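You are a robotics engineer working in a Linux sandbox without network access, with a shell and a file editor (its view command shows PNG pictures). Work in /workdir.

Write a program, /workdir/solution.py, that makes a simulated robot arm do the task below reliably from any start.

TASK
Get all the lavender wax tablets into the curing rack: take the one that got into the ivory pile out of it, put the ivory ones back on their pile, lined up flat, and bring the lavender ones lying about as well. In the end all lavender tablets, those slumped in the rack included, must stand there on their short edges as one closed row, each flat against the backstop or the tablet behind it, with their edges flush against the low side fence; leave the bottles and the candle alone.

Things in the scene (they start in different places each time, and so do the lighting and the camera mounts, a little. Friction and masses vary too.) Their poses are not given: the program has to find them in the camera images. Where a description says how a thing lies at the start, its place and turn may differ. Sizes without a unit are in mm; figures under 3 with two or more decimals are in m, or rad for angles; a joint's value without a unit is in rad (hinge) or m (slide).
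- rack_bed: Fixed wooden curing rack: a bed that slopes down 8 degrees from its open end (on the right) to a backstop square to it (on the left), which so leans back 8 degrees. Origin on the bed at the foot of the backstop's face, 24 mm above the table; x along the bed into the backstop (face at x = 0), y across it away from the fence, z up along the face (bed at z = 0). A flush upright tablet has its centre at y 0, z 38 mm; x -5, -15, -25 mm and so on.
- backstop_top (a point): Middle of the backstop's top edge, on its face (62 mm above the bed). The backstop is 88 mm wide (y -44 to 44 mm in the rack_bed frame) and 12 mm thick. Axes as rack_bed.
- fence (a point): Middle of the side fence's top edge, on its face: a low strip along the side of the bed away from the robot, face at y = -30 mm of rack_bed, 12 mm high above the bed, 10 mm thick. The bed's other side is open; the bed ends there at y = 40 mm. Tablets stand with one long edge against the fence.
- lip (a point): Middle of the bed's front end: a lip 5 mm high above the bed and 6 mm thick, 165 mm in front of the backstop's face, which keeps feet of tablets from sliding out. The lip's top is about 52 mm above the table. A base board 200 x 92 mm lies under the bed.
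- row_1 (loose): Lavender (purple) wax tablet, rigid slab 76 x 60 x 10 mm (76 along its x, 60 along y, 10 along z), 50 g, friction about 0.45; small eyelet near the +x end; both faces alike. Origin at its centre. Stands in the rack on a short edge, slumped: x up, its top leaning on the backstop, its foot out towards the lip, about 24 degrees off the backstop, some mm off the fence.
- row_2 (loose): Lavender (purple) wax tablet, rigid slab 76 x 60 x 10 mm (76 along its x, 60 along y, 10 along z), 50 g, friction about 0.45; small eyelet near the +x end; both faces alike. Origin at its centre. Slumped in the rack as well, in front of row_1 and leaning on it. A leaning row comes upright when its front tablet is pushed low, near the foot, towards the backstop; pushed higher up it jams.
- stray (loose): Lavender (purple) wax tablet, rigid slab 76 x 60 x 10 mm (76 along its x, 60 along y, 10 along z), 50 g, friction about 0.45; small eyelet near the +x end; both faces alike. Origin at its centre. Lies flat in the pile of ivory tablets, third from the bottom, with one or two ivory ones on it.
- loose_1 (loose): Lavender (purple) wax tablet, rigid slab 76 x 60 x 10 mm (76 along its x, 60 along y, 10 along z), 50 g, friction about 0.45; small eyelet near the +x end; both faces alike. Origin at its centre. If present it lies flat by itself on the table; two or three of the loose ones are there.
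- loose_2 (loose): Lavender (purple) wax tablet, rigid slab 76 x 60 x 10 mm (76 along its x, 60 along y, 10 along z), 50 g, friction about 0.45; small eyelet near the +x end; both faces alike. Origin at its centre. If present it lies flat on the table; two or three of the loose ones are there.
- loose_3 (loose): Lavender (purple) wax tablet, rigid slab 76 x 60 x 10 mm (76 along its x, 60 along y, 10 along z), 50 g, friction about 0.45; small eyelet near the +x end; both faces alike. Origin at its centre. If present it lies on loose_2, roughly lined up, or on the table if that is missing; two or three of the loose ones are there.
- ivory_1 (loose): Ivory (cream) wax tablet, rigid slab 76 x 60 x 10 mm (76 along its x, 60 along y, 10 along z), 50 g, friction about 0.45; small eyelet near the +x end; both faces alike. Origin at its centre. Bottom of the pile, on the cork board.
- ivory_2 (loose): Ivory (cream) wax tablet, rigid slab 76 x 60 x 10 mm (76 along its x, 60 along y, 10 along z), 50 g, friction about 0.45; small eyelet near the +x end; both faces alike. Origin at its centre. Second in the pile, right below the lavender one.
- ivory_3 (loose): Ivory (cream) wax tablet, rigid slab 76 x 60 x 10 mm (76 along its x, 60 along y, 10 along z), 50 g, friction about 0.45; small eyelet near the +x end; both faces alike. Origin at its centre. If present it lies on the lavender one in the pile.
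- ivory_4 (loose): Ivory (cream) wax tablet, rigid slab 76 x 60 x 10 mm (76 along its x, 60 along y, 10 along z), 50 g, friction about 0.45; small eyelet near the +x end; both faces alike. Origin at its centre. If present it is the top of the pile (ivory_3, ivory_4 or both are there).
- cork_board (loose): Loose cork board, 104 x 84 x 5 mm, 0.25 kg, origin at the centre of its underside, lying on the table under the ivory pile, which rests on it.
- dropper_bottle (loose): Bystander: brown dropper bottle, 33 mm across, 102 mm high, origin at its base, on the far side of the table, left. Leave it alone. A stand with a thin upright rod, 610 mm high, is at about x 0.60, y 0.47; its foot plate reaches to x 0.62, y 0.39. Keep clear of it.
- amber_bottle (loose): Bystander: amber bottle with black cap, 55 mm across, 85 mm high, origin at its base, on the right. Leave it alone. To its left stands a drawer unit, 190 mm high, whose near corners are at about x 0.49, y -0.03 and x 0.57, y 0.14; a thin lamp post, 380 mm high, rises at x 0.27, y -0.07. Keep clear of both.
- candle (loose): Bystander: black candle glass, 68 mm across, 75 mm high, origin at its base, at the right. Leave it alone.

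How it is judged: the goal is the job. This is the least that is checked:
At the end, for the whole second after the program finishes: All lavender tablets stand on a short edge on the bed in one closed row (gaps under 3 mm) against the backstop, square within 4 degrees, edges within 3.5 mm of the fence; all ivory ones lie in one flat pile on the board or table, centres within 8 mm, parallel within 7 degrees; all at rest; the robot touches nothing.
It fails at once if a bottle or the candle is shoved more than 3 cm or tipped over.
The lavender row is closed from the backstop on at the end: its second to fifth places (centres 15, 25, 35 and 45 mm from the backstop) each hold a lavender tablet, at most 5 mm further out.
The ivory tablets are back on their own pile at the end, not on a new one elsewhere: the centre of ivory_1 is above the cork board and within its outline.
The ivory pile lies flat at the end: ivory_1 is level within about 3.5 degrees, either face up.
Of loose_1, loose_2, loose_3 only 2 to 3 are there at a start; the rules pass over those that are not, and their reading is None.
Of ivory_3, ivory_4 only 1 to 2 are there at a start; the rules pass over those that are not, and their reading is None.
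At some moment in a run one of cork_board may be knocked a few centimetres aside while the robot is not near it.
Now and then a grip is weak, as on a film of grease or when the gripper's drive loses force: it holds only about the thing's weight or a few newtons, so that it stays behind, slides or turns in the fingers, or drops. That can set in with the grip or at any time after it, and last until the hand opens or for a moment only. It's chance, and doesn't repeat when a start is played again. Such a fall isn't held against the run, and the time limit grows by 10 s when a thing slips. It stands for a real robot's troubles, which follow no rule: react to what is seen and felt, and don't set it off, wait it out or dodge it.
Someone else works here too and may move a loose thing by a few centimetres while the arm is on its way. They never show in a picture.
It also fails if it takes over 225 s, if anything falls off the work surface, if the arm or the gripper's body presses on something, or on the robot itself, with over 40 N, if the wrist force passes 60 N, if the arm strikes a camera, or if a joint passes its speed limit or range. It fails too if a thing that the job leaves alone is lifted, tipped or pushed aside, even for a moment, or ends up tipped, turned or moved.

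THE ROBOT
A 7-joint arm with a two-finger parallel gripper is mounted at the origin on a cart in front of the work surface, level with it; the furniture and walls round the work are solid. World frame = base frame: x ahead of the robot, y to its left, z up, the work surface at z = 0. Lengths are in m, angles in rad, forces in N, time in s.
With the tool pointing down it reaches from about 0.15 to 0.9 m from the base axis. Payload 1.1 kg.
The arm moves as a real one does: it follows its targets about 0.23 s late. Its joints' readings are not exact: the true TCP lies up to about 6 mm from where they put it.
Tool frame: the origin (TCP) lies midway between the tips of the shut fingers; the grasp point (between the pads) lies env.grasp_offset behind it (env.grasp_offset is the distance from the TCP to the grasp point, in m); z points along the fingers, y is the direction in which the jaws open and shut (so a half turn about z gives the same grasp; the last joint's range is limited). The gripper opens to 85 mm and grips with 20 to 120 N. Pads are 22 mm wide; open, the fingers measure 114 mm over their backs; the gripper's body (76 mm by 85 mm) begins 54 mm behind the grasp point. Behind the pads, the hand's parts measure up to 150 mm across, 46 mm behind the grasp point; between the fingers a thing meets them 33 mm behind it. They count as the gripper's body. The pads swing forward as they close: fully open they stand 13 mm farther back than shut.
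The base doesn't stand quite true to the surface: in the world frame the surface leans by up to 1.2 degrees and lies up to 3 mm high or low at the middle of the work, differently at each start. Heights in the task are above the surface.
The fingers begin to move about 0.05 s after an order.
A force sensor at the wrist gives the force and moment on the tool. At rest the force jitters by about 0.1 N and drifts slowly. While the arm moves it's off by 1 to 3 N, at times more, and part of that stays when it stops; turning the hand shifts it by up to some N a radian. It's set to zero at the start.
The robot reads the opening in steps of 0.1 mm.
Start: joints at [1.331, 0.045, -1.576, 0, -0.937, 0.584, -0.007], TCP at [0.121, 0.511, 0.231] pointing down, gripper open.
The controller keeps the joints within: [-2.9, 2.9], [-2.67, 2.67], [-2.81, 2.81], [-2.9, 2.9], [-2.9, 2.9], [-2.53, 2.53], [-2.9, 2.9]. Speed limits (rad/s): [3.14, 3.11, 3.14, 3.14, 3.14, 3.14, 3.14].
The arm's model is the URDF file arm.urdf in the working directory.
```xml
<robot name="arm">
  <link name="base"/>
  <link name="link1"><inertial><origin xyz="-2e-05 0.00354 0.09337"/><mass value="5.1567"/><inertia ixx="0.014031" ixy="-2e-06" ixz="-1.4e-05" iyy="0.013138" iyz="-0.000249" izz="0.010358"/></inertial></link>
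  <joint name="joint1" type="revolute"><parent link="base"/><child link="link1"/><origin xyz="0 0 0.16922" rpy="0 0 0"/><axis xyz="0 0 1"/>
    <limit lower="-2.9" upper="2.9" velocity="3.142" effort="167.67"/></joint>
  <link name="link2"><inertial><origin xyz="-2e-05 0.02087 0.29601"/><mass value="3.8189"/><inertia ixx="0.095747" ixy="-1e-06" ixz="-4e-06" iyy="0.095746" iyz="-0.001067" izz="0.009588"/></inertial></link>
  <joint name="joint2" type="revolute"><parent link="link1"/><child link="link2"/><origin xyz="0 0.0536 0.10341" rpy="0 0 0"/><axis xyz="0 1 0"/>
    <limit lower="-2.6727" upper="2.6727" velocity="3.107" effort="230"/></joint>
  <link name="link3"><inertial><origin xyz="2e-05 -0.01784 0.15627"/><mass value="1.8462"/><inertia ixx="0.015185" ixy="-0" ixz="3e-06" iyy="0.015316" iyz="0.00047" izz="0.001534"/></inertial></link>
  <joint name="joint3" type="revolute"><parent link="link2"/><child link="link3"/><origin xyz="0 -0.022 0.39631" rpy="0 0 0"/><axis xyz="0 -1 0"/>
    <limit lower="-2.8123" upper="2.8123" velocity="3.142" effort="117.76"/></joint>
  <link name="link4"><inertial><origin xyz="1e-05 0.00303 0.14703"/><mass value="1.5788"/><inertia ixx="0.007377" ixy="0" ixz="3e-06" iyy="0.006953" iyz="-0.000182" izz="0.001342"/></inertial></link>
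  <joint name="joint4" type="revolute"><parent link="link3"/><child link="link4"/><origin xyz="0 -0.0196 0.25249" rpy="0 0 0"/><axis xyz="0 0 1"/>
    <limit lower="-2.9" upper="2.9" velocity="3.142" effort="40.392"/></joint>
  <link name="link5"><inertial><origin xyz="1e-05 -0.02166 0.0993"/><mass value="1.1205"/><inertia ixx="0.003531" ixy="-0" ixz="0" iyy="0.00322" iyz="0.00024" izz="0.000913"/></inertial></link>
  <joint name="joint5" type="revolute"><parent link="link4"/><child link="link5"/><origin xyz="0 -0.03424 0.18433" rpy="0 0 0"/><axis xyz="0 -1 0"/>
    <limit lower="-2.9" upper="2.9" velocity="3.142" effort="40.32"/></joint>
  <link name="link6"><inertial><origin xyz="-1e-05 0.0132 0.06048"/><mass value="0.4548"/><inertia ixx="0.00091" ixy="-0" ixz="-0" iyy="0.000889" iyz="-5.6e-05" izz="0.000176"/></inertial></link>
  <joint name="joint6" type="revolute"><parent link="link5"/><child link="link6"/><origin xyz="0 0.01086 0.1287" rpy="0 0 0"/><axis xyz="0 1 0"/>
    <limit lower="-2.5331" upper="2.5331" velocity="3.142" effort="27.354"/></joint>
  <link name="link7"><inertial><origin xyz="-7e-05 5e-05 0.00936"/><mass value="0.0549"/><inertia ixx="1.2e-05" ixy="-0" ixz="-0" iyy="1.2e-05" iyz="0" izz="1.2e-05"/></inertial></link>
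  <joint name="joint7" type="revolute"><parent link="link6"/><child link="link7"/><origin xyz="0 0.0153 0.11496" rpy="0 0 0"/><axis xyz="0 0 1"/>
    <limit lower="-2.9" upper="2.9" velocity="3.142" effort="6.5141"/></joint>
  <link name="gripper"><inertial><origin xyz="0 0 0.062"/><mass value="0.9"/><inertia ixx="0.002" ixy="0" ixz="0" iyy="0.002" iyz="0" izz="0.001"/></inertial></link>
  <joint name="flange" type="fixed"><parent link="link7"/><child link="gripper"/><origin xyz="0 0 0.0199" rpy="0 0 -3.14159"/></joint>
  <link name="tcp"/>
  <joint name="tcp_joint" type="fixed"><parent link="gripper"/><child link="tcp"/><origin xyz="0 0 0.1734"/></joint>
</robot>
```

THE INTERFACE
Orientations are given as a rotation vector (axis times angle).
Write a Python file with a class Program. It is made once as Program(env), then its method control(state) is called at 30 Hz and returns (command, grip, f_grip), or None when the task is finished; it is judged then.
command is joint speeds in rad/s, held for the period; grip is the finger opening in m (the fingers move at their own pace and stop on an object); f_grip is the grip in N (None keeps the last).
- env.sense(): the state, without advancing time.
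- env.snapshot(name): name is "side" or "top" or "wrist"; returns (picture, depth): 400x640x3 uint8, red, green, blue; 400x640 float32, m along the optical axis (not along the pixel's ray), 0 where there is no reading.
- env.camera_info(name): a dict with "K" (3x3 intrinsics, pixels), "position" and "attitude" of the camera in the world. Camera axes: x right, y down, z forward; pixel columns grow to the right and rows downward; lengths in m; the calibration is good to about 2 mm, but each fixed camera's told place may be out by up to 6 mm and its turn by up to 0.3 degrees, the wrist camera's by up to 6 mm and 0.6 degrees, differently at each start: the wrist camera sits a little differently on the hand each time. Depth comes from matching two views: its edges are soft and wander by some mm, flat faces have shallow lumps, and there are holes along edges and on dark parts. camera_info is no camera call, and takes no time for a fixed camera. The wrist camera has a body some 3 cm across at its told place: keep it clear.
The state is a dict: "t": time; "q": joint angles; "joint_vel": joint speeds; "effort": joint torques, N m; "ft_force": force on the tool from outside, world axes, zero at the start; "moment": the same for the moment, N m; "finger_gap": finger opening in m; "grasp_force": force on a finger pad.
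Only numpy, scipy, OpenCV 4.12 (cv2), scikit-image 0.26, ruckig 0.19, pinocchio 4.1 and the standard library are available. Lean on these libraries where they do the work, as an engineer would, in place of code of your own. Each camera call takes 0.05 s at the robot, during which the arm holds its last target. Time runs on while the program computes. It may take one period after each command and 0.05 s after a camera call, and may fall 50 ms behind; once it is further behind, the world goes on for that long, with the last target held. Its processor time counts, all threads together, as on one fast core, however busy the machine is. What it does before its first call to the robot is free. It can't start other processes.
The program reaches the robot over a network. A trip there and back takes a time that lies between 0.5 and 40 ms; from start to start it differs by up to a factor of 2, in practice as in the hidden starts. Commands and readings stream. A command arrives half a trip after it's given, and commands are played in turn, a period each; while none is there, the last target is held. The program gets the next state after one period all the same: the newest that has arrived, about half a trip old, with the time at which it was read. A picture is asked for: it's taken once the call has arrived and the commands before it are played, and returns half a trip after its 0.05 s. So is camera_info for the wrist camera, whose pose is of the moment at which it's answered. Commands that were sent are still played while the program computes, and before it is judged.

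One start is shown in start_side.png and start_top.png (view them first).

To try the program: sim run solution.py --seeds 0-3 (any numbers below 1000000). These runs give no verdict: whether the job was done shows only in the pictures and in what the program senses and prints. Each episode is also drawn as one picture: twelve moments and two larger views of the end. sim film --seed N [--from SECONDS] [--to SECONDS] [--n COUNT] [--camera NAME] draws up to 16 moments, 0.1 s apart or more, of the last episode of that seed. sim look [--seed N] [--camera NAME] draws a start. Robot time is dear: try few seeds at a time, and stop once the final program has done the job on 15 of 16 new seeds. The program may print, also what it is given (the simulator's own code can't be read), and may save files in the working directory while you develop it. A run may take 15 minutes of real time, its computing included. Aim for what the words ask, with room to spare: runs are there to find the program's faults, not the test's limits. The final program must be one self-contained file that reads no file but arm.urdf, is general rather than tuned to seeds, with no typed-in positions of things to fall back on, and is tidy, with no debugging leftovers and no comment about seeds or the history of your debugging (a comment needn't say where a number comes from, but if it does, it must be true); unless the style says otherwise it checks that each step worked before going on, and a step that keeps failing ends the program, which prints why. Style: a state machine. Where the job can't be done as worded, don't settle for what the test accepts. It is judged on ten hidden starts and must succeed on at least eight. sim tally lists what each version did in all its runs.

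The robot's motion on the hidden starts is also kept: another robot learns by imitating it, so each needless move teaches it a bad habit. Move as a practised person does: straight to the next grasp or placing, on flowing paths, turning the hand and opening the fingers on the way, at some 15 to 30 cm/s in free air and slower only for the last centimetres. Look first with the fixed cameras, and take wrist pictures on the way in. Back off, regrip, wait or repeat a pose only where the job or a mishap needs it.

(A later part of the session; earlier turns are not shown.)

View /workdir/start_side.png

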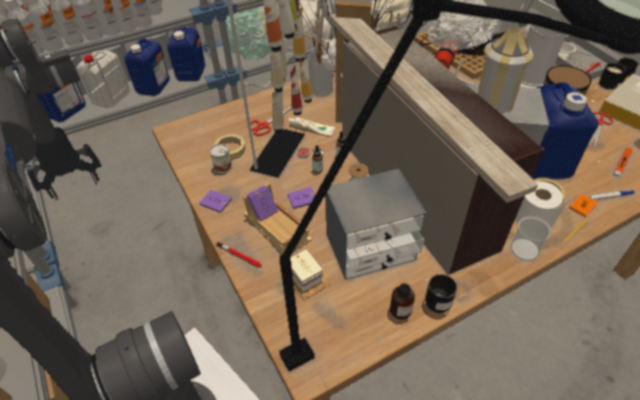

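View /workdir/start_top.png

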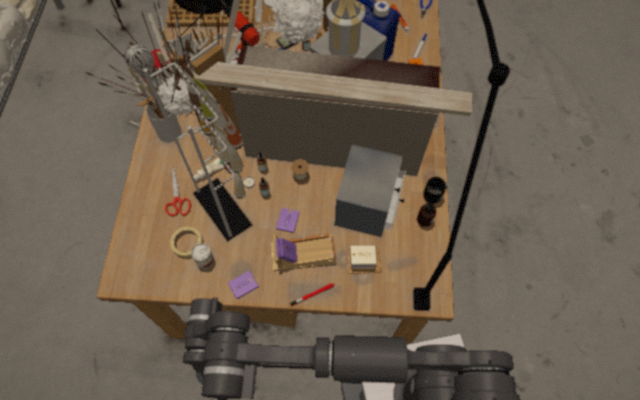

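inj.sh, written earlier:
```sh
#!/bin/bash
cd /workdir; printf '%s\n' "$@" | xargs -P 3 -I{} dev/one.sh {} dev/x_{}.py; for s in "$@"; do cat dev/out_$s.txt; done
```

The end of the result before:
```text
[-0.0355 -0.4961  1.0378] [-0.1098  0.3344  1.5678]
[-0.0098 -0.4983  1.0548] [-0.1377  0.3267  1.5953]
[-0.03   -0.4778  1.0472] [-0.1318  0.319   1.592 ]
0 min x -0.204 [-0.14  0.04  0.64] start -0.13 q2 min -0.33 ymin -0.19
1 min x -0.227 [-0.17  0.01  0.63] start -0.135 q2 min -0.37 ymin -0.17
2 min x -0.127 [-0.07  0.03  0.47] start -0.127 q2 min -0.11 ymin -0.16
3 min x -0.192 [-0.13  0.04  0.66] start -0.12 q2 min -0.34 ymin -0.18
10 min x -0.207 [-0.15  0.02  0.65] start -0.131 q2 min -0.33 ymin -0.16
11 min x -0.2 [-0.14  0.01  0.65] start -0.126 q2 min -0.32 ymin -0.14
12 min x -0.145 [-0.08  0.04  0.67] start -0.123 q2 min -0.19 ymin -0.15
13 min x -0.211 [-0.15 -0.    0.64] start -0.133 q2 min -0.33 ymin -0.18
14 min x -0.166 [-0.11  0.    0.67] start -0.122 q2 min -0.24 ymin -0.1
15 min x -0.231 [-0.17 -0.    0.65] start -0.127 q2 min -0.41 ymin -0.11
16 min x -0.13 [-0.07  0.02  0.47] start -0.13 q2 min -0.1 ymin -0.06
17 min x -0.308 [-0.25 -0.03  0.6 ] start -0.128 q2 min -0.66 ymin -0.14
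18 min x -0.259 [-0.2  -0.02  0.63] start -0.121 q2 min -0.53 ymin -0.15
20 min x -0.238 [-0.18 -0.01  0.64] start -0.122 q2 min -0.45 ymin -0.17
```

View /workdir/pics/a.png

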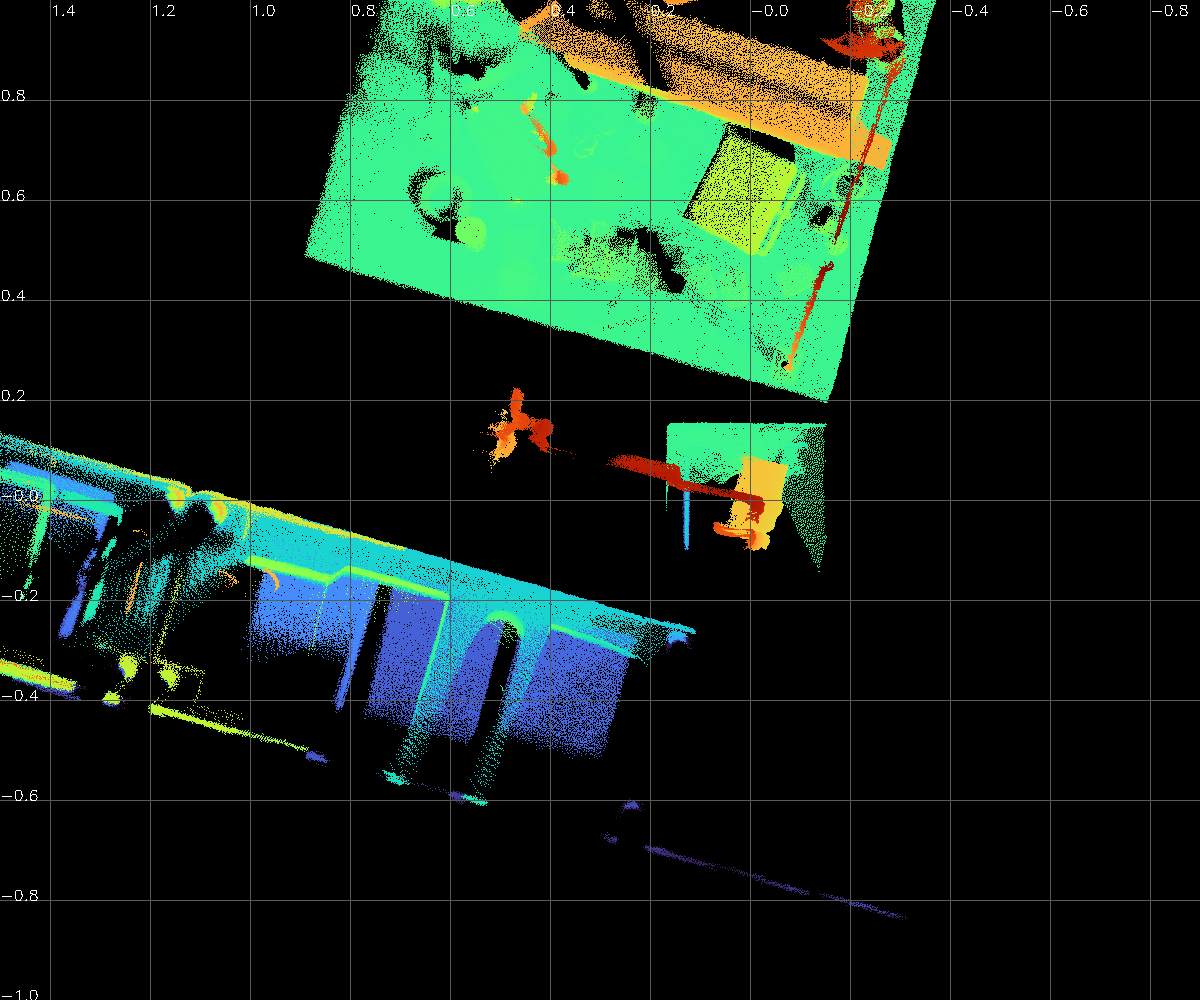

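```bash
cd /workdir && OMP_NUM_THREADS=1 python dev/off.py > dev/off_a.txt; PYTHONPATH=dev python - <<'P'
from ed import Ed
e=Ed()
e.rep('''WORKSPACE = np''','''AISLE_NORMAL, AISLE_DEPTH = np.array([0.964, -0.267, 0.0]), 0.26     # keep-out plane: shelving behind the cart
WORKSPACE = np''')
e.rep('''    """Distances to the table, to a cloud of points with margins and to posed boxes."""''','''    """Distances to the table, the shelving behind the cart, a cloud of points with margins and posed boxes."""''')
e.rep('''        gap, index = self.tree.query(''','''        behind = points @ AISLE_NORMAL + AISLE_DEPTH
        direction[behind < distance] = AISLE_NORMAL
        distance = np.minimum(distance, behind)
        gap, index = self.tree.query(''')
e.rep('''        body = room[hand[:, 3] > 0.015].min()
        return found[0], 100 * max(0, 0.005 - room.min()) + 70 * max(0, 0.014 - body) + 60 * max(0, 0.025 - found[1])
''','''        before = self.arm.nearby(found[0], shifted(tcp, 0.04 * back))
        links = min(found[1], self.arm.clearances(self.arm.frames([before]), obstacles, NO_HAND)[0].min())
        body = room[hand[:, 3] > 0.015].min()
        cost = 100 * max(0, 0.005 - room.min()) + 70 * max(0, 0.014 - body) + 60 * max(0, 0.025 - links)
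        return (found[0], cost) if links > MIN_CLEARANCE else None
''')
e.rep('''        wanted, no_hand = 0.04, np.zeros((0, 4))''','''        wanted = 0.04''')
s=e.s if hasattr(e,'s') else None
e.rep('''obstacles, no_hand, wanted)''','''obstacles, NO_HAND, wanted)''')
e.rep('''obstacles, no_hand)[0]''','''obstacles, NO_HAND)[0]''')
e.rep('''PALM_ROW = 358''','''NO_HAND = np.zeros((0, 4))          # a hand without balls, to check the arm's links alone
PALM_ROW = 358''')
e.save()
P
OMP_NUM_THREADS=1 python dev/off.py > dev/off_b.txt; grep -A0 ivory dev/off_a.txt | cut -c1-250 > /tmp/a; grep ivory dev/off_b.txt| cut -c1-250 > /tmp/b; paste -d'\n' /tmp/a /tmp/b; grep -vc 'ivory\|foot' dev/off_a.txt dev/off_b.txt
```

```text
     (0.447,-0.087,0.053,118) ivory [(13, 2, 2.4)] rack [] flat [] 0.39s
     (0.447,-0.087,0.053,118) ivory [(13, 2, 2.4)] rack [] flat [] 0.38s
--
     (0.419,0.118,0.051,17) ivory [(0, 0, 1.0), (13, 0, 1.2), (-13, 0, 1.7), (26, 0, 2.6)] rack [] flat [(0, 0, 1.0), (13, 0, 1.2), (-13, 0, 1.8), (26, 0, 2.2)] 0.20s
     (0.419,0.118,0.051,17) ivory [(0, 0, 1.0), (13, 0, 1.2), (26, 0, 1.6), (-13, 0, 1.7)] rack [] flat [(0, 0, 1.0), (13, 0, 1.2), (26, 0, 1.5), (-13, 0, 1.8)] 0.19s
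     (0.426,-0.077,0.054,96) ivory [(13, -3, 1.4), (-13, 0, 1.4), (26, -3, 1.5), (-26, 0, 1.5)] rack [(45, 3, 2.7), (52, 3, 2.9), (38, 3, 3.4)] flat [] 0.14s
--
     (0.420,0.034,0.045,19) ivory [(0, 2, 2.0), (0, -2, 2.0), (13, 0, 2.2), (-13, -3, 2.4)] rack [] flat [(0, 2, 2.0), (0, -2, 2.0), (13, 0, 2.0), (-13, -3, 2.1)] 0.19s
     (0.426,-0.077,0.054,96) ivory [(13, -3, 1.4), (-13, 0, 1.4), (26, -3, 1.5), (-26, 0, 1.5)] rack [(45, 3, 2.7), (52, 3, 2.9), (38, 3, 3.0)] flat [] 0.13s
     (0.410,0.076,0.057,148) ivory [(13, -3, 1.1), (0, 0, 1.2), (-13, 0, 1.3), (13, 0, 1.5)] rack [(45, 3, 2.2), (38, 3, 2.4), (52, 3, 2.6)] flat [] 0.06s
--
     (0.439,0.103,0.043,6) ivory [(13, 0, 1.2), (26, 0, 1.4), (38, 0, 1.4), (-26, -3, 1.8)] rack [(38, 0, 2.2), (30, 0, 2.8)] flat [] 0.14s
     (0.420,0.034,0.045,19) ivory [(13, 0, 1.5), (-13, -3, 1.6), (0, 2, 2.0), (0, -2, 2.0)] rack [] flat [(13, 0, 1.6), (-13, -3, 1.7), (0, 2, 2.0), (0, -2, 2.0)] 0.19s
     (0.446,0.079,0.050,73) ivory [(-13, 0, 1.6), (0, -3, 1.8), (0, 0, 1.8), (13, -3, 1.8)] rack [(45, 3, 2.3), (38, 3, 2.6), (30, 3, 3.6)] flat [] 0.06s
--
     (0.432,-0.033,0.052,129) ivory [(26, -3, 1.4), (-26, 0, 1.4), (13, -3, 1.9), (-13, 0, 1.9)] rack [(45, 3, 2.3), (38, 3, 2.4), (52, 3, 2.6)] flat [] 0.07s
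     (0.410,0.076,0.057,148) ivory [(13, -3, 1.1), (0, 0, 1.2), (-13, 0, 1.3), (13, 0, 1.5)] rack [(45, 3, 2.2), (38, 3, 2.4), (52, 3, 2.6)] flat [] 0.05s
     (0.415,0.018,0.046,175) ivory [(38, -3, 2.1), (-38, 0, 2.2), (13, 2, 2.7), (13, -3, 2.7)] rack [(38, 3, 2.3)] flat [] 0.17s
--
     (0.422,0.064,0.056,128) ivory [(0, 0, 1.1), (13, -3, 1.1), (-13, 0, 1.1), (13, 0, 1.6)] rack [(45, 3, 2.2), (38, 3, 2.4), (52, 3, 2.5)] flat [] 0.06s
     (0.439,0.103,0.043,6) ivory [(13, 0, 1.2), (26, 0, 1.4), (38, 0, 1.4), (-26, -3, 1.8)] rack [(38, 0, 2.2), (30, 0, 2.8)] flat [] 0.13s
     (0.417,0.050,0.052,141) ivory [(0, 0, 1.2), (13, -3, 1.2), (-13, 0, 1.3), (13, 0, 1.6)] rack [(45, 3, 2.3), (38, 3, 2.4), (52, 3, 2.6)] flat [] 0.06s
--
     (0.415,0.027,0.044,11) ivory [(0, -2, 2.4), (0, 2, 2.4), (-38, -3, 2.7), (13, 0, 2.8)] rack [] flat [(-13, 2, 2.0), (0, -2, 2.3), (0, 2, 2.3), (13, 0, 2.6)] 0.28s
     (0.446,0.079,0.050,73) ivory [(-13, 0, 1.6), (0, -3, 1.8), (0, 0, 1.8), (13, -3, 1.8)] rack [(45, 3, 2.3), (38, 3, 2.6), (30, 3, 3.5)] flat [] 0.05s
     (0.429,-0.090,0.047,170) ivory [(-13, -2, 2.3), (13, 2, 2.3), (-26, -2, 3.4), (26, 2, 3.4)] rack [] flat [(13, 2, 2.3), (-13, -2, 2.3), (-26, -2, 3.7), (26, 2, 3.7)] 0.33s
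--
     (0.422,0.026,0.046,172) ivory [(38, -3, 1.6), (-38, 0, 1.8), (13, -3, 2.6), (26, 2, 3.2)] rack [(38, 3, 2.2)] flat [] 0.14s
     (0.432,-0.033,0.052,129) ivory [(26, -3, 1.4), (-26, 0, 1.4), (13, -3, 1.9), (-13, 0, 1.9)] rack [(45, 3, 2.3), (38, 3, 2.4), (52, 3, 2.6)] flat [] 0.06s
     (0.427,-0.030,0.051,117) ivory [(26, -3, 1.8), (-26, 0, 1.8), (13, -3, 2.4), (-13, 0, 2.4)] rack [(45, 3, 2.2), (52, 3, 2.5), (38, 3, 2.5)] flat [] 0.06s
--
     (0.420,0.053,0.043,19) ivory [(13, 0, 1.6), (-13, -3, 1.8), (0, 2, 2.0), (0, -2, 2.0)] rack [] flat [(-13, -3, 1.6), (13, 0, 1.6), (0, 2, 2.0), (0, -2, 2.0)] 0.28s
     (0.415,0.018,0.046,175) ivory [(38, -3, 1.5), (13, -3, 1.5), (-38, 0, 1.6), (13, 2, 2.7)] rack [(38, 3, 2.2), (30, 3, 4.0)] flat [] 0.17s
     (0.414,0.085,0.055,75) ivory [(0, 0, 1.0), (0, -3, 1.0), (-13, 0, 1.1), (13, 0, 2.0)] rack [(45, 3, 2.2), (52, 3, 2.3), (38, 3, 2.9)] flat [] 0.09s
--
     (0.411,0.062,0.044,163) ivory [(13, -3, 1.2), (0, 0, 1.4), (-13, 0, 1.5), (-26, 0, 1.5)] rack [(38, 3, 2.7), (30, 3, 3.4)] flat [] 0.10s
     (0.422,0.064,0.056,128) ivory [(0, 0, 1.1), (13, -3, 1.1), (-13, 0, 1.1), (13, 0, 1.5)] rack [(45, 3, 2.2), (38, 3, 2.4), (52, 3, 2.5)] flat [] 0.05s
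     (0.433,0.058,0.044,161) ivory [(26, -3, 1.3), (0, 0, 1.3), (-13, 0, 1.5), (-26, 0, 1.5)] rack [(38, 3, 2.5), (45, 3, 2.6), (30, 3, 3.7)] flat [] 0.08s
--
     (0.426,0.044,0.050,14) ivory [(0, 2, 2.1), (0, -2, 2.1), (13, 0, 2.1), (-38, -3, 2.8)] rack [] flat [(13, 0, 2.0), (0, 2, 2.1), (0, -2, 2.1), (-38, -3, 2.6)] 0.26s
     (0.417,0.050,0.052,141) ivory [(0, 0, 1.2), (13, -3, 1.2), (-13, 0, 1.3), (13, 0, 1.6)] rack [(45, 3, 2.3), (38, 3, 2.4), (52, 3, 2.6)] flat [] 0.05s
     (0.430,-0.104,0.053,171) ivory [(-13, -2, 2.3), (13, 2, 2.3), (26, 2, 2.3), (-26, -2, 2.3)] rack [] flat [(13, 2, 2.5), (-13, -2, 2.5), (-26, -2, 2.7), (26, 2, 2.7)] 0.45s
--
     (0.445,0.071,0.055,166) ivory [(0, 0, 1.4), (-13, 0, 1.5), (-26, 0, 1.6), (13, -3, 1.8)] rack [(38, 3, 2.1), (45, 3, 2.4), (30, 3, 2.9)] flat [] 0.09s
     (0.415,0.027,0.044,11) ivory [(13, 0, 1.8), (0, -2, 2.3), (0, 2, 2.3), (-38, -3, 2.7)] rack [] flat [(13, 0, 1.9), (-13, 2, 2.0), (0, -2, 2.3), (0, 2, 2.3)] 0.28s
     (0.420,0.033,0.043,6) ivory [(-38, -3, 2.1), (13, 0, 2.6), (0, -2, 2.7), (0, 2, 2.7)] rack [] flat [(13, 0, 2.4), (-38, -3, 2.5), (0, 2, 2.7), (0, -2, 2.7)] 0.27s
--
     (0.420,0.059,0.054,107) ivory [(0, 0, 1.1), (0, -3, 1.1), (-13, 0, 1.1), (13, 0, 2.0)] rack [(45, 3, 2.2), (38, 3, 2.5), (52, 3, 2.9)] flat [] 0.05s
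     (0.429,-0.090,0.047,170) ivory [(-13, -2, 2.3), (13, 2, 2.3), (-26, -2, 3.4), (26, 2, 3.4)] rack [] flat [(13, 2, 2.3), (-13, -2, 2.3), (-26, -2, 3.7), (26, 2, 3.7)] 0.33s
     (0.423,0.020,0.046,3) ivory [(-38, -3, 2.3), (-38, 2, 2.9), (38, 0, 3.1), (38, -2, 3.4)] rack [(38, 0, 3.4)] flat [] 0.17s
--
     (0.420,0.051,0.046,4) ivory [(13, 0, 1.3), (0, 2, 1.9), (38, 0, 2.6), (-38, -3, 2.7)] rack [(38, 0, 3.4)] flat [] 0.17s
     (0.422,0.026,0.046,172) ivory [(-38, 0, 1.6), (26, -3, 2.3), (13, -3, 2.4), (-26, 0, 2.5)] rack [(38, 3, 2.2), (30, 3, 3.5)] flat [] 0.12s

--

     (0.427,-0.030,0.051,117) ivory [(26, -3, 1.8), (-26, 0, 1.8), (13, -3, 2.4), (-13, 0, 2.4)] rack [(45, 3, 2.2), (52, 3, 2.5), (38, 3, 2.5)] flat [] 0.05s

--

     (0.420,0.053,0.043,19) ivory [(13, 0, 1.4), (-13, -3, 1.6), (0, 2, 2.0), (0, -2, 2.0)] rack [] flat [(13, 0, 1.4), (-13, -3, 1.6), (0, 2, 2.0), (0, -2, 2.0)] 0.27s

--

     (0.414,0.085,0.055,75) ivory [(0, 0, 1.0), (0, -3, 1.0), (-13, 0, 1.1), (13, 0, 1.5)] rack [(45, 3, 2.2), (52, 3, 2.3), (38, 3, 2.9)] flat [] 0.08s

--

     (0.411,0.062,0.044,163) ivory [(13, -3, 1.2), (0, 0, 1.4), (-13, 0, 1.5), (-26, 0, 1.5)] rack [(38, 3, 2.4), (30, 3, 3.1)] flat [] 0.09s

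--

     (0.433,0.058,0.044,161) ivory [(26, -3, 1.3), (0, 0, 1.3), (-13, 0, 1.5), (-26, 0, 1.5)] rack [(38, 3, 2.5), (45, 3, 2.6), (30, 3, 3.0)] flat [] 0.08s

--

     (0.426,0.044,0.050,14) ivory [(13, 0, 1.4), (0, 2, 2.1), (0, -2, 2.1), (-38, -3, 2.3)] rack [] flat [(13, 0, 1.6), (0, 2, 2.1), (0, -2, 2.1), (-38, -3, 2.6)] 0.25s

--

     (0.430,-0.104,0.053,171) ivory [(-13, -2, 2.3), (13, 2, 2.3), (26, 2, 2.3), (-26, -2, 2.3)] rack [] flat [(13, 2, 2.3), (-13, -2, 2.3), (-26, -2, 2.7), (26, 2, 2.7)] 0.53s

--

     (0.445,0.071,0.055,166) ivory [(0, 0, 1.4), (-13, 0, 1.5), (-26, 0, 1.6), (13, -3, 1.8)] rack [(38, 3, 2.1), (45, 3, 2.4), (30, 3, 2.9)] flat [] 0.09s

--

     (0.420,0.033,0.043,6) ivory [(-38, -3, 1.7), (13, 0, 2.0), (0, -2, 2.7), (0, 2, 2.7)] rack [] flat [(13, 0, 2.0), (-38, -3, 2.0), (0, 2, 2.7), (0, -2, 2.7)] 0.30s

--

     (0.420,0.059,0.054,107) ivory [(0, 0, 1.1), (0, -3, 1.1), (-13, 0, 1.1), (13, 0, 1.5)] rack [(45, 3, 2.2), (38, 3, 2.4), (52, 3, 2.9)] flat [] 0.05s

--

     (0.423,0.020,0.046,3) ivory [(-38, -3, 2.2), (-38, 2, 2.9), (38, 0, 3.1), (38, -2, 3.4)] rack [(38, 0, 3.4)] flat [] 0.18s

--

     (0.420,0.051,0.046,4) ivory [(13, 0, 1.3), (38, 0, 1.5), (-38, -3, 1.7), (0, 2, 1.9)] rack [(38, 0, 2.1), (52, 0, 2.8)] flat [] 0.18s

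dev/off_a.txt:9
dev/off_b.txt:9
```

```bash
cd /workdir && mk(){ (echo "PLAN=$2"; cat dev/inj.py) > dev/x_$1.py; }
mk 19 "[('restack',.10,.3)]"
mk 21 "[('restack',.06,.3)]"
mk 22 "[('stand',.09,.3),('stand',.05,.1),('lay_aside',.1,.3)]"
dev/inj.sh 19 21 22
```

```text
seed 19: ran (66.31 s, 1.6 s of it while the program computed)
  peaks (forces smoothed over 0.04 s; joint_speed as a share of its limit): {'wrist_N': 20.49, 'joint_speed': 0.62}; upsets: ['cork_board knocked at 7.0 s']
          row front [-20.1   0.2  38. ] tilt 0.0
       6.9 s  2 tablets stand in the row
       9.6 s  holding 1 lavender
          row front [-29.6   0.4  38. ] tilt 0.2
      12.3 s  3 tablets stand in the row
      15.6 s  holding 1 lavender
          row front [-40.1   0.2  38. ] tilt 0.3
      18.7 s  4 tablets stand in the row
      21.8 s  holding 1 lavender
          row front [-50.5   0.1  38. ] tilt 0.1
      24.9 s  5 tablets stand in the row
      27.3 s  holding 2 ivory
      32.9 s  holding 1 lavender
      37.4 s  holding 1 lavender
      38.0 s  stand: the tablet slipped out of the hand
      40.0 s  holding 1 lavender
          row front [-60.    2.3  38. ] tilt 0.1
      43.2 s  check_row: the row is not closed and flush
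          row front [-60.2  -0.2  38. ] tilt 0.2
      47.7 s  6 tablets stand in the row
      50.4 s  holding 2 ivory
       INJECT restack 0.1 0.3 51.6 tcp in rack [-0.203 -0.027  0.047]
      51.9 s  restack: the tablet slipped out of the hand
      52.2 s  pick: no clear grasp
          row front [-60.1   1.1  38. ] tilt 0.3
      55.9 s  holding 2 ivory
      60.8 s  holding 2 ivory
      63.8 s  4 tablets lie on the pile
      64.8 s  done: 6 lavender tablets in the row, 4 ivory ones on the pile
seed 19 drawn, picture: /workdir/pics/film_56_19.png
version 26, dev/t_19.py: 1 runs, on seeds 19; peak wrist force 20 N, highest fall 56 mm, largest shift of a thing to be left alone 14 mm
seed 21: ran (56.18 s, 0.97 s of it while the program computed)
  peaks (forces smoothed over 0.04 s; joint_speed as a share of its limit): {'wrist_N': 17.44, 'joint_speed': 0.62}; upsets: ['cork_board knocked at 29.0 s']
          row front [-20.4  -0.1  38. ] tilt 0.5
       6.8 s  2 tablets stand in the row
       9.4 s  holding 1 lavender
      13.3 s  holding 1 lavender
          row front [-29.9   0.9  38. ] tilt 0.2
      16.1 s  3 tablets stand in the row
      19.8 s  holding 1 lavender
          row front [-39.9  -0.1  38. ] tilt 0.2
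      22.7 s  4 tablets stand in the row
      26.2 s  holding 1 lavender
          row front [-49.8  -0.4  38. ] tilt 0.2
      29.3 s  5 tablets stand in the row
      30.7 s  pick: the tablet lies elsewhere
      32.3 s  holding 2 ivory
      37.1 s  holding 1 lavender
          row front [-59.8   0.1  38. ] tilt 0.1
      40.0 s  6 tablets stand in the row
      43.2 s  holding 2 ivory
       INJECT restack 0.06 0.3 44.5 tcp in rack [-0.312  0.031  0.017]
      44.8 s  restack: the tablet slipped out of the hand
      46.7 s  holding 2 ivory
      51.0 s  holding 2 ivory
      53.7 s  4 tablets lie on the pile
      54.6 s  done: 6 lavender tablets in the row, 4 ivory ones on the pile
seed 21 drawn, picture: /workdir/pics/film_55_21.png
version 24, dev/t_21.py: 1 runs, on seeds 21; peak wrist force 17 N, highest fall 20 mm, largest shift of a thing to be left alone 18 mm
seed 22: ran (56.07 s, 1.48 s of it while the program computed)
  peaks (forces smoothed over 0.04 s; joint_speed as a share of its limit): {'wrist_N': 27.86, 'joint_speed': 0.64}
          row front [-20.1  -0.1  38. ] tilt 0.3
       7.1 s  2 tablets stand in the row
       9.7 s  holding 1 lavender
      13.3 s  pick: the tablet is not in view
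      16.3 s  holding 1 lavender
       INJECT stand 0.09 0.3 17.9 tcp in rack [-0.047 -0.001  0.1  ]
      18.1 s  stand: the tablet slipped out of the hand
          row front [-41.4   4.4  39.2] tilt 18.4
          row front [-30.1   0.1  38. ] tilt 0.1
      23.5 s  3 tablets stand in the row
      26.3 s  holding 1 lavender
      30.6 s  holding 1 lavender
       INJECT stand 0.05 0.1 32.2 tcp in rack [-0.059  0.003  0.053]
      32.4 s  stand: the hand met something
          row front [-40.1   0.5  38. ] tilt 0.1
      35.1 s  4 tablets stand in the row
      37.5 s  holding 1 ivory
       INJECT lay_aside 0.1 0.3 38.3 tcp in rack [-0.196  0.102  0.008]
      38.5 s  lay_aside: the tablet slipped out of the hand
      41.1 s  holding 1 lavender
      45.8 s  holding 1 lavender
          row front [-50.2   0.2  38. ] tilt 0.3
      48.6 s  5 tablets stand in the row
      51.2 s  holding 1 ivory
      53.6 s  3 tablets lie on the pile
      54.5 s  done: 5 lavender tablets in the row, 3 ivory ones on the pile
seed 22 drawn, picture: /workdir/pics/film_57_22.png
version 25, dev/t_22.py: 1 runs, on seeds 22; peak wrist force 28 N, highest fall 42 mm, largest shift of a thing to be left alone 0 mm
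```

```bash
cd /workdir && python dev/lg.py 22 9 16 p; python dev/sm.py 22 | head -12
```

View /workdir/pics/a.png

```text
9.5 pick [472.6 268.   23.4] [88.5  8.5  0.5] [([486.3, 392.5, 9.1], 48.8, 9.9)] False
10.1 lay_aside [472.6 268.   23.4] [88.5  8.5  0.5] [] (array([ -0. ,   0. , -15.9]), -0.1)
11.6 lay_aside [472.6 268.   23.4] [88.5  8.5  0.5] [([487.9, 392.9, 9.2], 49.4, 9.9)] False
12.1 pick [472.6 268.   23.4] [88.5  8.5  0.5] [([488.0, 393.1, 9.1], 49.5, 9.9)] False
13.1 pick [472.6 268.   23.4] [88.5  8.5  0.5] [] False
14.4 search [472.6 268.   23.4] [88.5  8.5  0.5] [([633.0, 310.3, 11.0], 98.0, 9.9), ([488.4, 394.1, 10.6], 49.4, 9.9)] False
14.9 pick [472.6 268.   23.4] [88.5  8.5  0.5] [([632.9, 310.7, 10.7], 97.8, 10.0), ([488.3, 393.9, 10.3], 48.9, 9.9)] False
15.2 pick [472.6 268.   23.4] [88.5  8.5  0.5] [([632.1, 307.6, 10.8], 97.4, 9.9), ([488.1, 391.9, 10.5], 49.3, 9.9)] False
15.4 pick [472.6 268.   23.4] [88.5  8.5  0.5] [([631.1, 306.8, 10.4], 98.0, 9.9), ([487.4, 391.1, 10.1], 49.2, 10.0)] False
seed 22
    0.3 upright_row  5.1s len 0.63 direct 0.48 zmax 0.23 vmax 0.28 cpu   55ms Fmax 15.6 at 4.9 [ -4. -14.   6.] grip 0
    5.4 flush_row   1.6s len 0.05 direct 0.03 zmax 0.05 vmax 0.14 cpu    2ms Fmax  4.6 at 7.0 [-4. -2.  2.] grip 0
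    7.0 check_row   0.1s len 0.00 direct 0.00 zmax 0.04 vmax 0.00 cpu    0ms Fmax  7.8 at 7.1 [-7. -3.  2.] grip 0
    7.1 pick        2.6s len 0.33 direct 0.13 zmax 0.12 vmax 0.27 cpu  141ms Fmax 28.2 at 9.7 [-2. -1. 28.] grip 0
    9.7 lay_aside   1.8s len 0.08 direct 0.00 zmax 0.03 vmax 0.20 cpu   58ms Fmax 24.4 at 9.7 [-1. -0. 24.] grip 41
   11.6 pick        1.7s len 0.07 direct 0.05 zmax 0.05 vmax 0.18 cpu  103ms Fmax  2.7 at 12.2 [2. 2. 1.] grip 0
   13.3 search      1.1s len 0.13 direct 0.12 zmax 0.14 vmax 0.28 cpu   70ms Fmax  3.4 at 13.8 [-0.  3. -0.] grip 0
   14.4 pick        1.9s len 0.16 direct 0.15 zmax 0.14 vmax 0.23 cpu  133ms Fmax  8.2 at 16.3 [-1. -0.  8.] grip 0
   16.3 stand       1.8s len 0.32 direct 0.19 zmax 0.16 vmax 0.29 cpu   78ms Fmax  5.4 at 17.8 [ 3. -1.  4.] grip 0
   18.1 recover     0.4s len 0.01 direct 0.01 zmax 0.08 vmax 0.07 cpu    0ms Fmax  1.9 at 18.1 [-1.  0. -2.] grip 0
   18.5 upright_row  3.3s len 0.14 direct 0.03 zmax 0.10 vmax 0.16 cpu   93ms Fmax 15.9 at 21.3 [ -4. -14.   7.] grip 0
```

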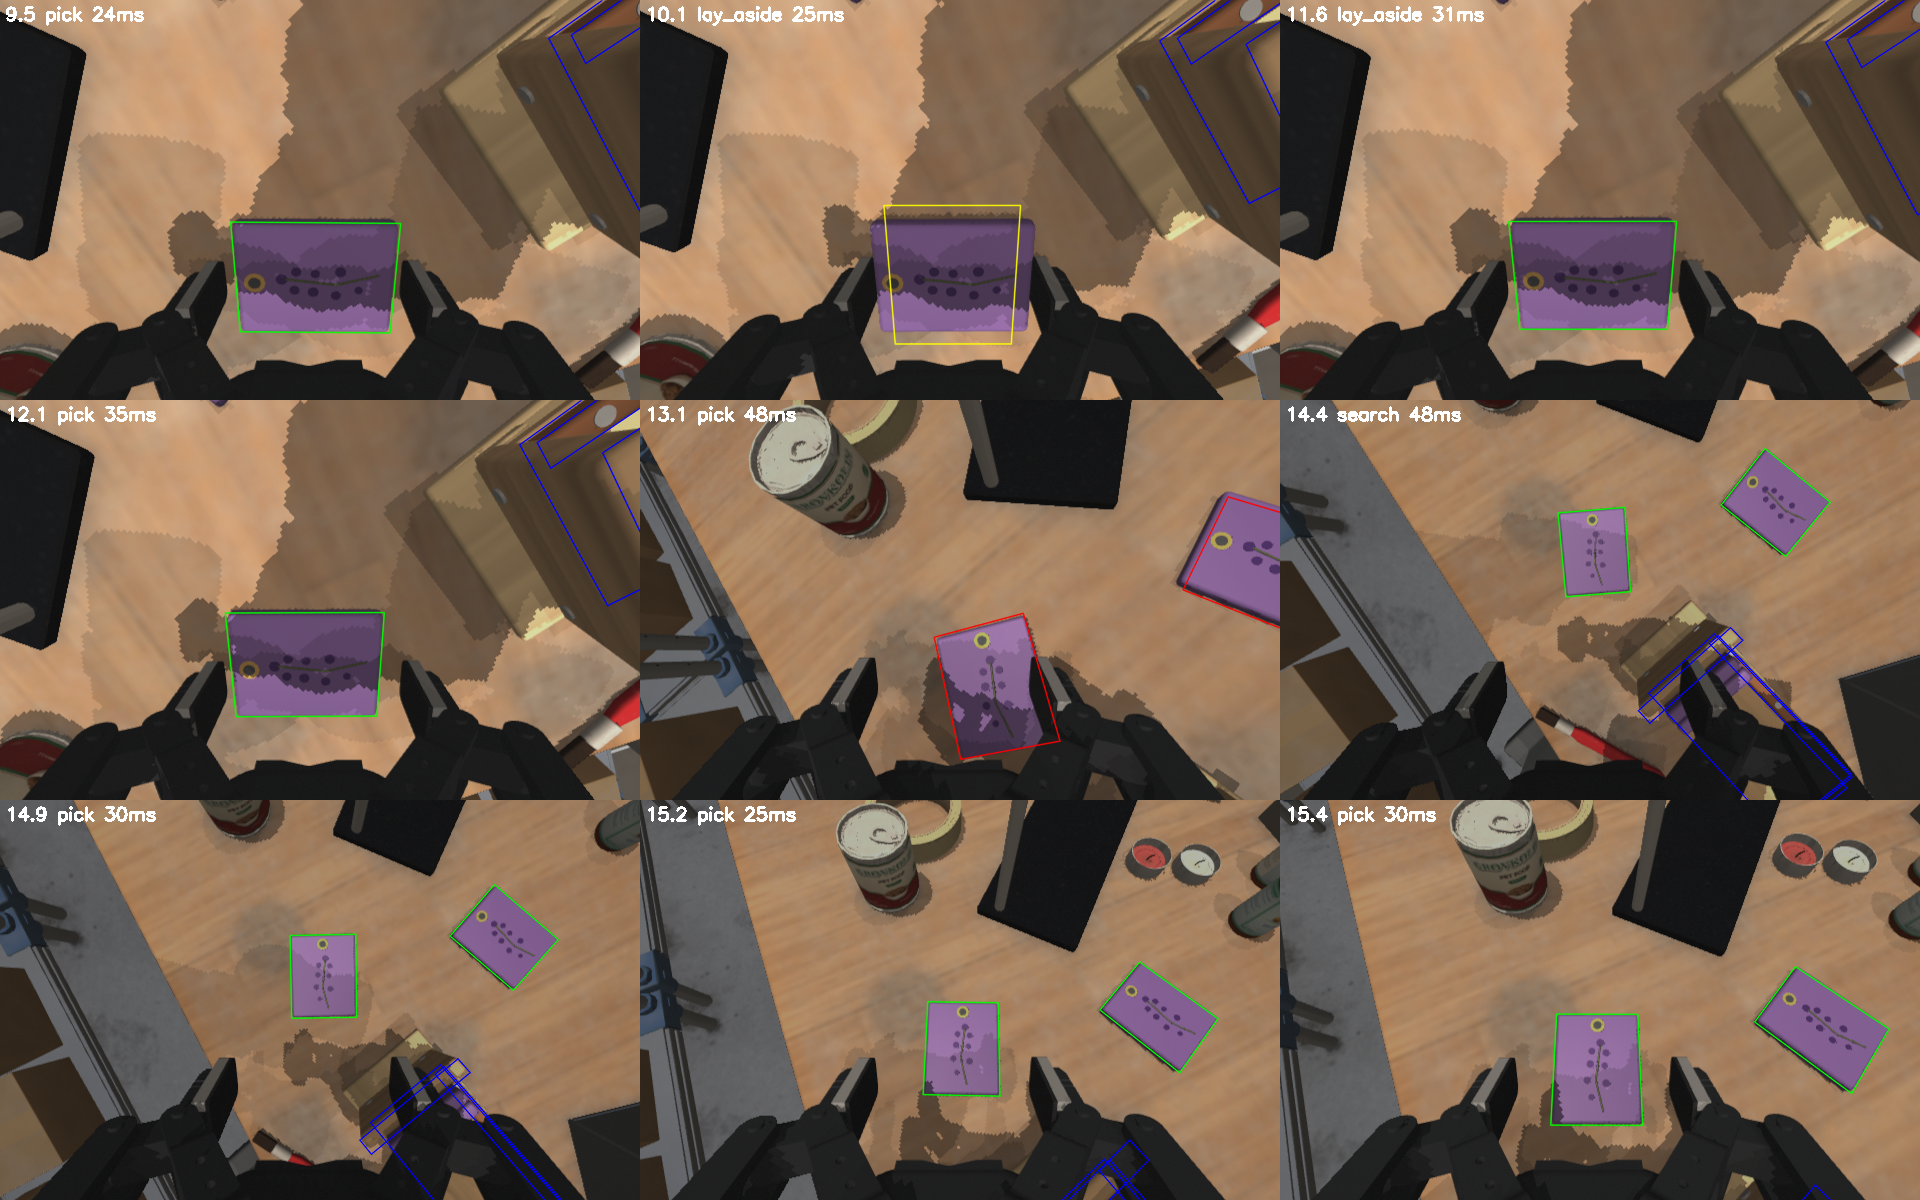

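```bash
cd /workdir && cat > dev/q.py <<'E'
from rb import *
for k in sys.argv[1:]:
    d,arm=load(k);ev=d['ev']
    for (t0,a),(t1,b) in zip(ev,ev[1:]):
        if a=='pick' and b=='lay_aside':
            p,_=rebuild(k,t1-.01);sc=p.scene;sc.row_closed=True;T=p.tcp();st=min(sc.stacks,key=lambda s:S.plan_distance(s.face,T))
            if not st.lavender:continue
            g=p.rack_grasps(st.face,sc.obstacles())
            p0,_=rebuild(k,t0+.01);p0.scene.row_closed=True;s0=min(p0.scene.stacks,key=lambda s:S.plan_distance(s.face,T))
            def best(p,st):
                ob=p.scene.obstacles();o=[]
                for turn in (0,np.pi):
                    r=[]
                    for l in S.RACK_LEANS:
                        G=S.Grasp(turn,l,1);Tc=G.tcp(st.face);h=S.hand_balls(G.opening);c=np.min([ob.clearance(S.shifted(Tc,x*S.way_back(Tc)),h) for x in (0,.035)])
                        r.append(f"{c*1000:.0f}{'' if p.arm.posture(Tc,ob) else 'x'}")
                    o.append('/'.join(r))
                return o
            print(k,round(t1,1),'pile' if st is sc.pile else '    ',off.desc(s0.face),round(s0.seen,1),best(p0,s0),'\n            ',off.desc(st.face),best(p,st),'OK' if g else '')
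E
OMP_NUM_THREADS=1 python dev/q.py 0 2 3 10 11 12 14 15 16 18 19 20 21 22
```

```text
0 15.0      (0.657,0.240,0.020,45) -inf ['-11x/-1x/-21x/8x/8', '-18x/-7x/-30x/6x/8x'] 
             (0.657,0.242,0.014,41) ['-4x/6x/-13x/8x/8', '-24x/-12x/-36x/2x/8x'] 
2 27.5 pile (0.428,-0.083,0.026,95) 22.2 ['7x/8x/7x/8x/8x', '-4/-4/-5/-4/1'] 
             (0.428,-0.083,0.026,96) ['7x/8x/7x/8x/8x', '-3/-4/-2/-4/1'] 
3 29.1 pile (0.424,0.037,0.028,15) 23.9 ['7x/8x/7x/8x/8x', '-39x/-33x/-39x/-21x/-7x'] 
             (0.425,0.038,0.028,17) ['7x/8x/7x/8x/8x', '-38x/-32x/-45x/-22x/-7x'] 
10 16.1      (0.653,0.252,0.005,108) 8.9 ['2x/7x/-2x/7x/7x', '7x/7x/4x/7x/7x'] 
             (0.658,0.246,0.008,108) ['5x/8x/-6x/8x/8', '7x/8x/7x/8x/8x'] 
11 28.5 pile (0.429,0.025,0.028,13) 24.7 ['7x/8x/7x/8x/8x', '-44x/-42x/-43x/-42x/-28x'] 
             (0.431,0.026,0.027,13) ['7x/8x/7x/8x/8x', '-46x/-41x/-43x/-39x/-29x'] 
12 33.6 pile (0.439,-0.087,0.034,173) 29.6 ['-18x/-13x/-17x/-10x/-4x', '1x/8x/-14x/8x/8x'] 
             (0.441,-0.088,0.033,173) ['-18x/-11x/-17x/-9x/-4x', '2x/8x/-13x/8x/8x'] 
14 26.1      (0.613,0.227,0.009,87) 13.8 ['-42x/-40x/-41x/-23x/-6x', '7x/8x/7x/8x/8x'] 
             (0.614,0.232,0.008,88) ['-41x/-35x/-38x/-18x/-3x', '7x/8x/7x/8x/8x'] 
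15 42.1 pile (0.399,0.045,0.036,19) 35.5 ['7x/8x/7x/8x/8x', '-20x/-9x/-29x/4x/8x'] 
             (0.404,0.047,0.036,19) ['7x/8x/7x/8x/8x', '-21x/-11x/-28x/-2x/8x'] 
18 22.7      (0.488,0.262,0.073,-8) 20.8 ['-35x/-33x/-34x/-29x/-27', '-44x/-43x/-35x/-37x/-24x'] 
             (0.487,0.259,0.067,-8) ['-38x/-39x/-39x/-36x/-34', '-42x/-41x/-33x/-37x/-26x'] 
18 50.0      (0.396,0.366,0.010,-126) 47.5 ['7x/8x/7x/8x/8x', '-2/-4/1x/-7/-9'] 
             (0.395,0.374,0.009,-126) ['7x/8x/7x/8x/8x', '0/-2/3/-3/-4'] OK
18 63.2      (0.705,0.206,0.010,63) 61.4 ['-37x/-25x/-42x/-7x/5x', '-30x/-19x/-38x/-14x/-12x'] 
             (0.705,0.206,0.009,63) ['-38x/-24x/-43x/-6x/5x', '-34x/-20x/-38x/-15x/-13x'] 
19 32.9 pile (0.436,0.046,0.037,7) 27.1 ['7x/8/7x/8x/8x', '-42x/-42x/-40x/-35x/-20x'] 
             (0.438,0.046,0.037,8) ['7x/8/7x/8x/8x', '-42x/-41x/-41x/-32x/-18x'] 
20 15.9      (0.623,0.344,0.010,-52) 13.6 ['0x/8x/-10/8x/-0x', '-16x/-11/-17x/-4/5'] 
             (0.624,0.343,0.010,-52) ['2x/8x/-9/8x/8x', '-14x/-13/-16x/-6/1'] 
20 43.4 pile (0.437,-0.101,0.034,168) 39.3 ['-5x/4x/-20x/6x/8x', '0x/8x/-15x/8x/8x'] 
             (0.437,-0.102,0.034,168) ['-4x/5x/-19x/8x/8x', '0x/8x/-15x/8x/8x'] 
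21 9.4      (0.638,0.320,0.007,-180) 6.8 ['-23x/-8x/-38x/8x/8x', '-27/-17/-29x/-2/7'] 
             (0.641,0.326,0.008,-180) ['-29x/-13x/-44x/5x/8x', '-32/-18/-35x/-4/7'] 
22 9.7      (0.481,0.389,0.010,49) -inf ['-3/-2/-14/-2/-2', '-16x/-5x/-23x/-2x/-3x'] 
             (0.486,0.392,0.009,49) ['-2/8/-14/8/8', '-12x/1x/-18x/4x/8x'] OK
22 26.3      (0.631,0.303,0.008,98) 23.5 ['7x/8x/7x/8x/8', '-4x/-14x/-8x/-13x/-6x'] 
             (0.634,0.307,0.009,97) ['7x/8x/7x/8x/8', '-5x/-17x/-10x/-18x/-11x'] 
22 41.1 pile (0.426,0.031,0.036,12) 38.2 ['7x/8x/7x/8x/8x', '-42x/-40x/-43x/-34x/-22x'] 
             (0.426,0.032,0.036,12) ['7x/8x/7x/8x/8x', '-39x/-40x/-43x/-32x/-16x']
```

```bash
cd /workdir && PYTHONPATH=dev python - <<'P'
from ed import Ed
e=Ed()
e.between('    def shows(self','    def height(self, points):','''    def shows(self, face):
        """Whether a tablet's face is where it is thought to be, as far as it is not hidden."""
        grid = [(x, y, 0) for x in np.linspace(-0.032, 0.032, 6) for y in np.linspace(-0.024, 0.024, 5)]
        local = apply(inv(self.camera) @ face, np.array(grid))
        u, v = np.round(local @ self.K[:2].T / local[:, 2:]).astype(int).T
        beyond = self.depth[v.clip(0, self.depth.shape[0] - 1), u.clip(0, self.depth.shape[1] - 1)] - local[:, 2]
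        return np.mean(np.abs(beyond) < 0.005) > 0.5 and np.mean(beyond > 0.005) < 0.12

''')
e.between('    def face_points(self):','    @property\n    def pads_beyond','')
e.rep('''view.shows(apply(view.tcp, self.load.face_points())):''','''view.shows(turned(view.tcp @ self.load.face, self.load.quarter_turn)):''')
e.rep('''            elif last and stack.seen < self.now - 0.7:''','''            elif last and stack.seen < self.now - 0.7 and not (stack.seen > self.now - 3 and view.shows(stack.face)):''')
e.rep('''        if abs(off[2, 3]) > 0.0015:''','''        better = "from close by there is room for a grip that saves regripping"
        if lavender and not grasp.to_rack and not self.failures[better] and self.rack_grasps(stack.face, scene.obstacles(), 1):
            raise Mishap(better)
        if abs(off[2, 3]) > 0.0015:''')
e.save()
P
cat > dev/q.py <<'E'
from rb import *
from collections import Counter
C=Counter()
for k in sys.argv[1:]:
    d,arm=load(k)
    for p in d['pics']:
        v=S.View(p['img'],p['dep'],p['K'],p['cam'],p['tcp'])
        if p['load'] is not None:
            f=p['tcp']@p['load'];lean=round(np.degrees(np.arctan2(-p['load'][0,2],-p['load'][2,2]))/13)*13
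            r=v.shows(f) or v.shows(S.turned(f,np.pi/2));sh=v.shows(f@S.pose([.012,0,0]))+0;sh2=v.shows(f@S.pose([-.012,0,0]))+0
            C[(lean,bool(r),sh,sh2)]+=1
for k in sorted(C):print(k,C[k])
d,arm=load('22');p=[p for p in d['pics'] if abs(p['t']-13.1)<.1][0];v=S.View(p['img'],p['dep'],p['K'],p['cam'],p['tcp']);print([v.shows(s[0]) for s in p['stacks']])
E
OMP_NUM_THREADS=1 python dev/q.py 18 19 20 21 22 12
```

```text
(-52, True, np.int64(0), np.int64(1)) 6
(-39, True, np.int64(0), np.int64(0)) 2
(-39, True, np.int64(0), np.int64(1)) 45
(-26, True, np.int64(0), np.int64(0)) 4
(-26, True, np.int64(0), np.int64(1)) 28
(-13, True, np.int64(0), np.int64(0)) 26
(-13, True, np.int64(0), np.int64(1)) 19
(0, True, np.int64(0), np.int64(0)) 5
(13, True, np.int64(0), np.int64(0)) 4
[np.False_, np.False_, np.True_]
```

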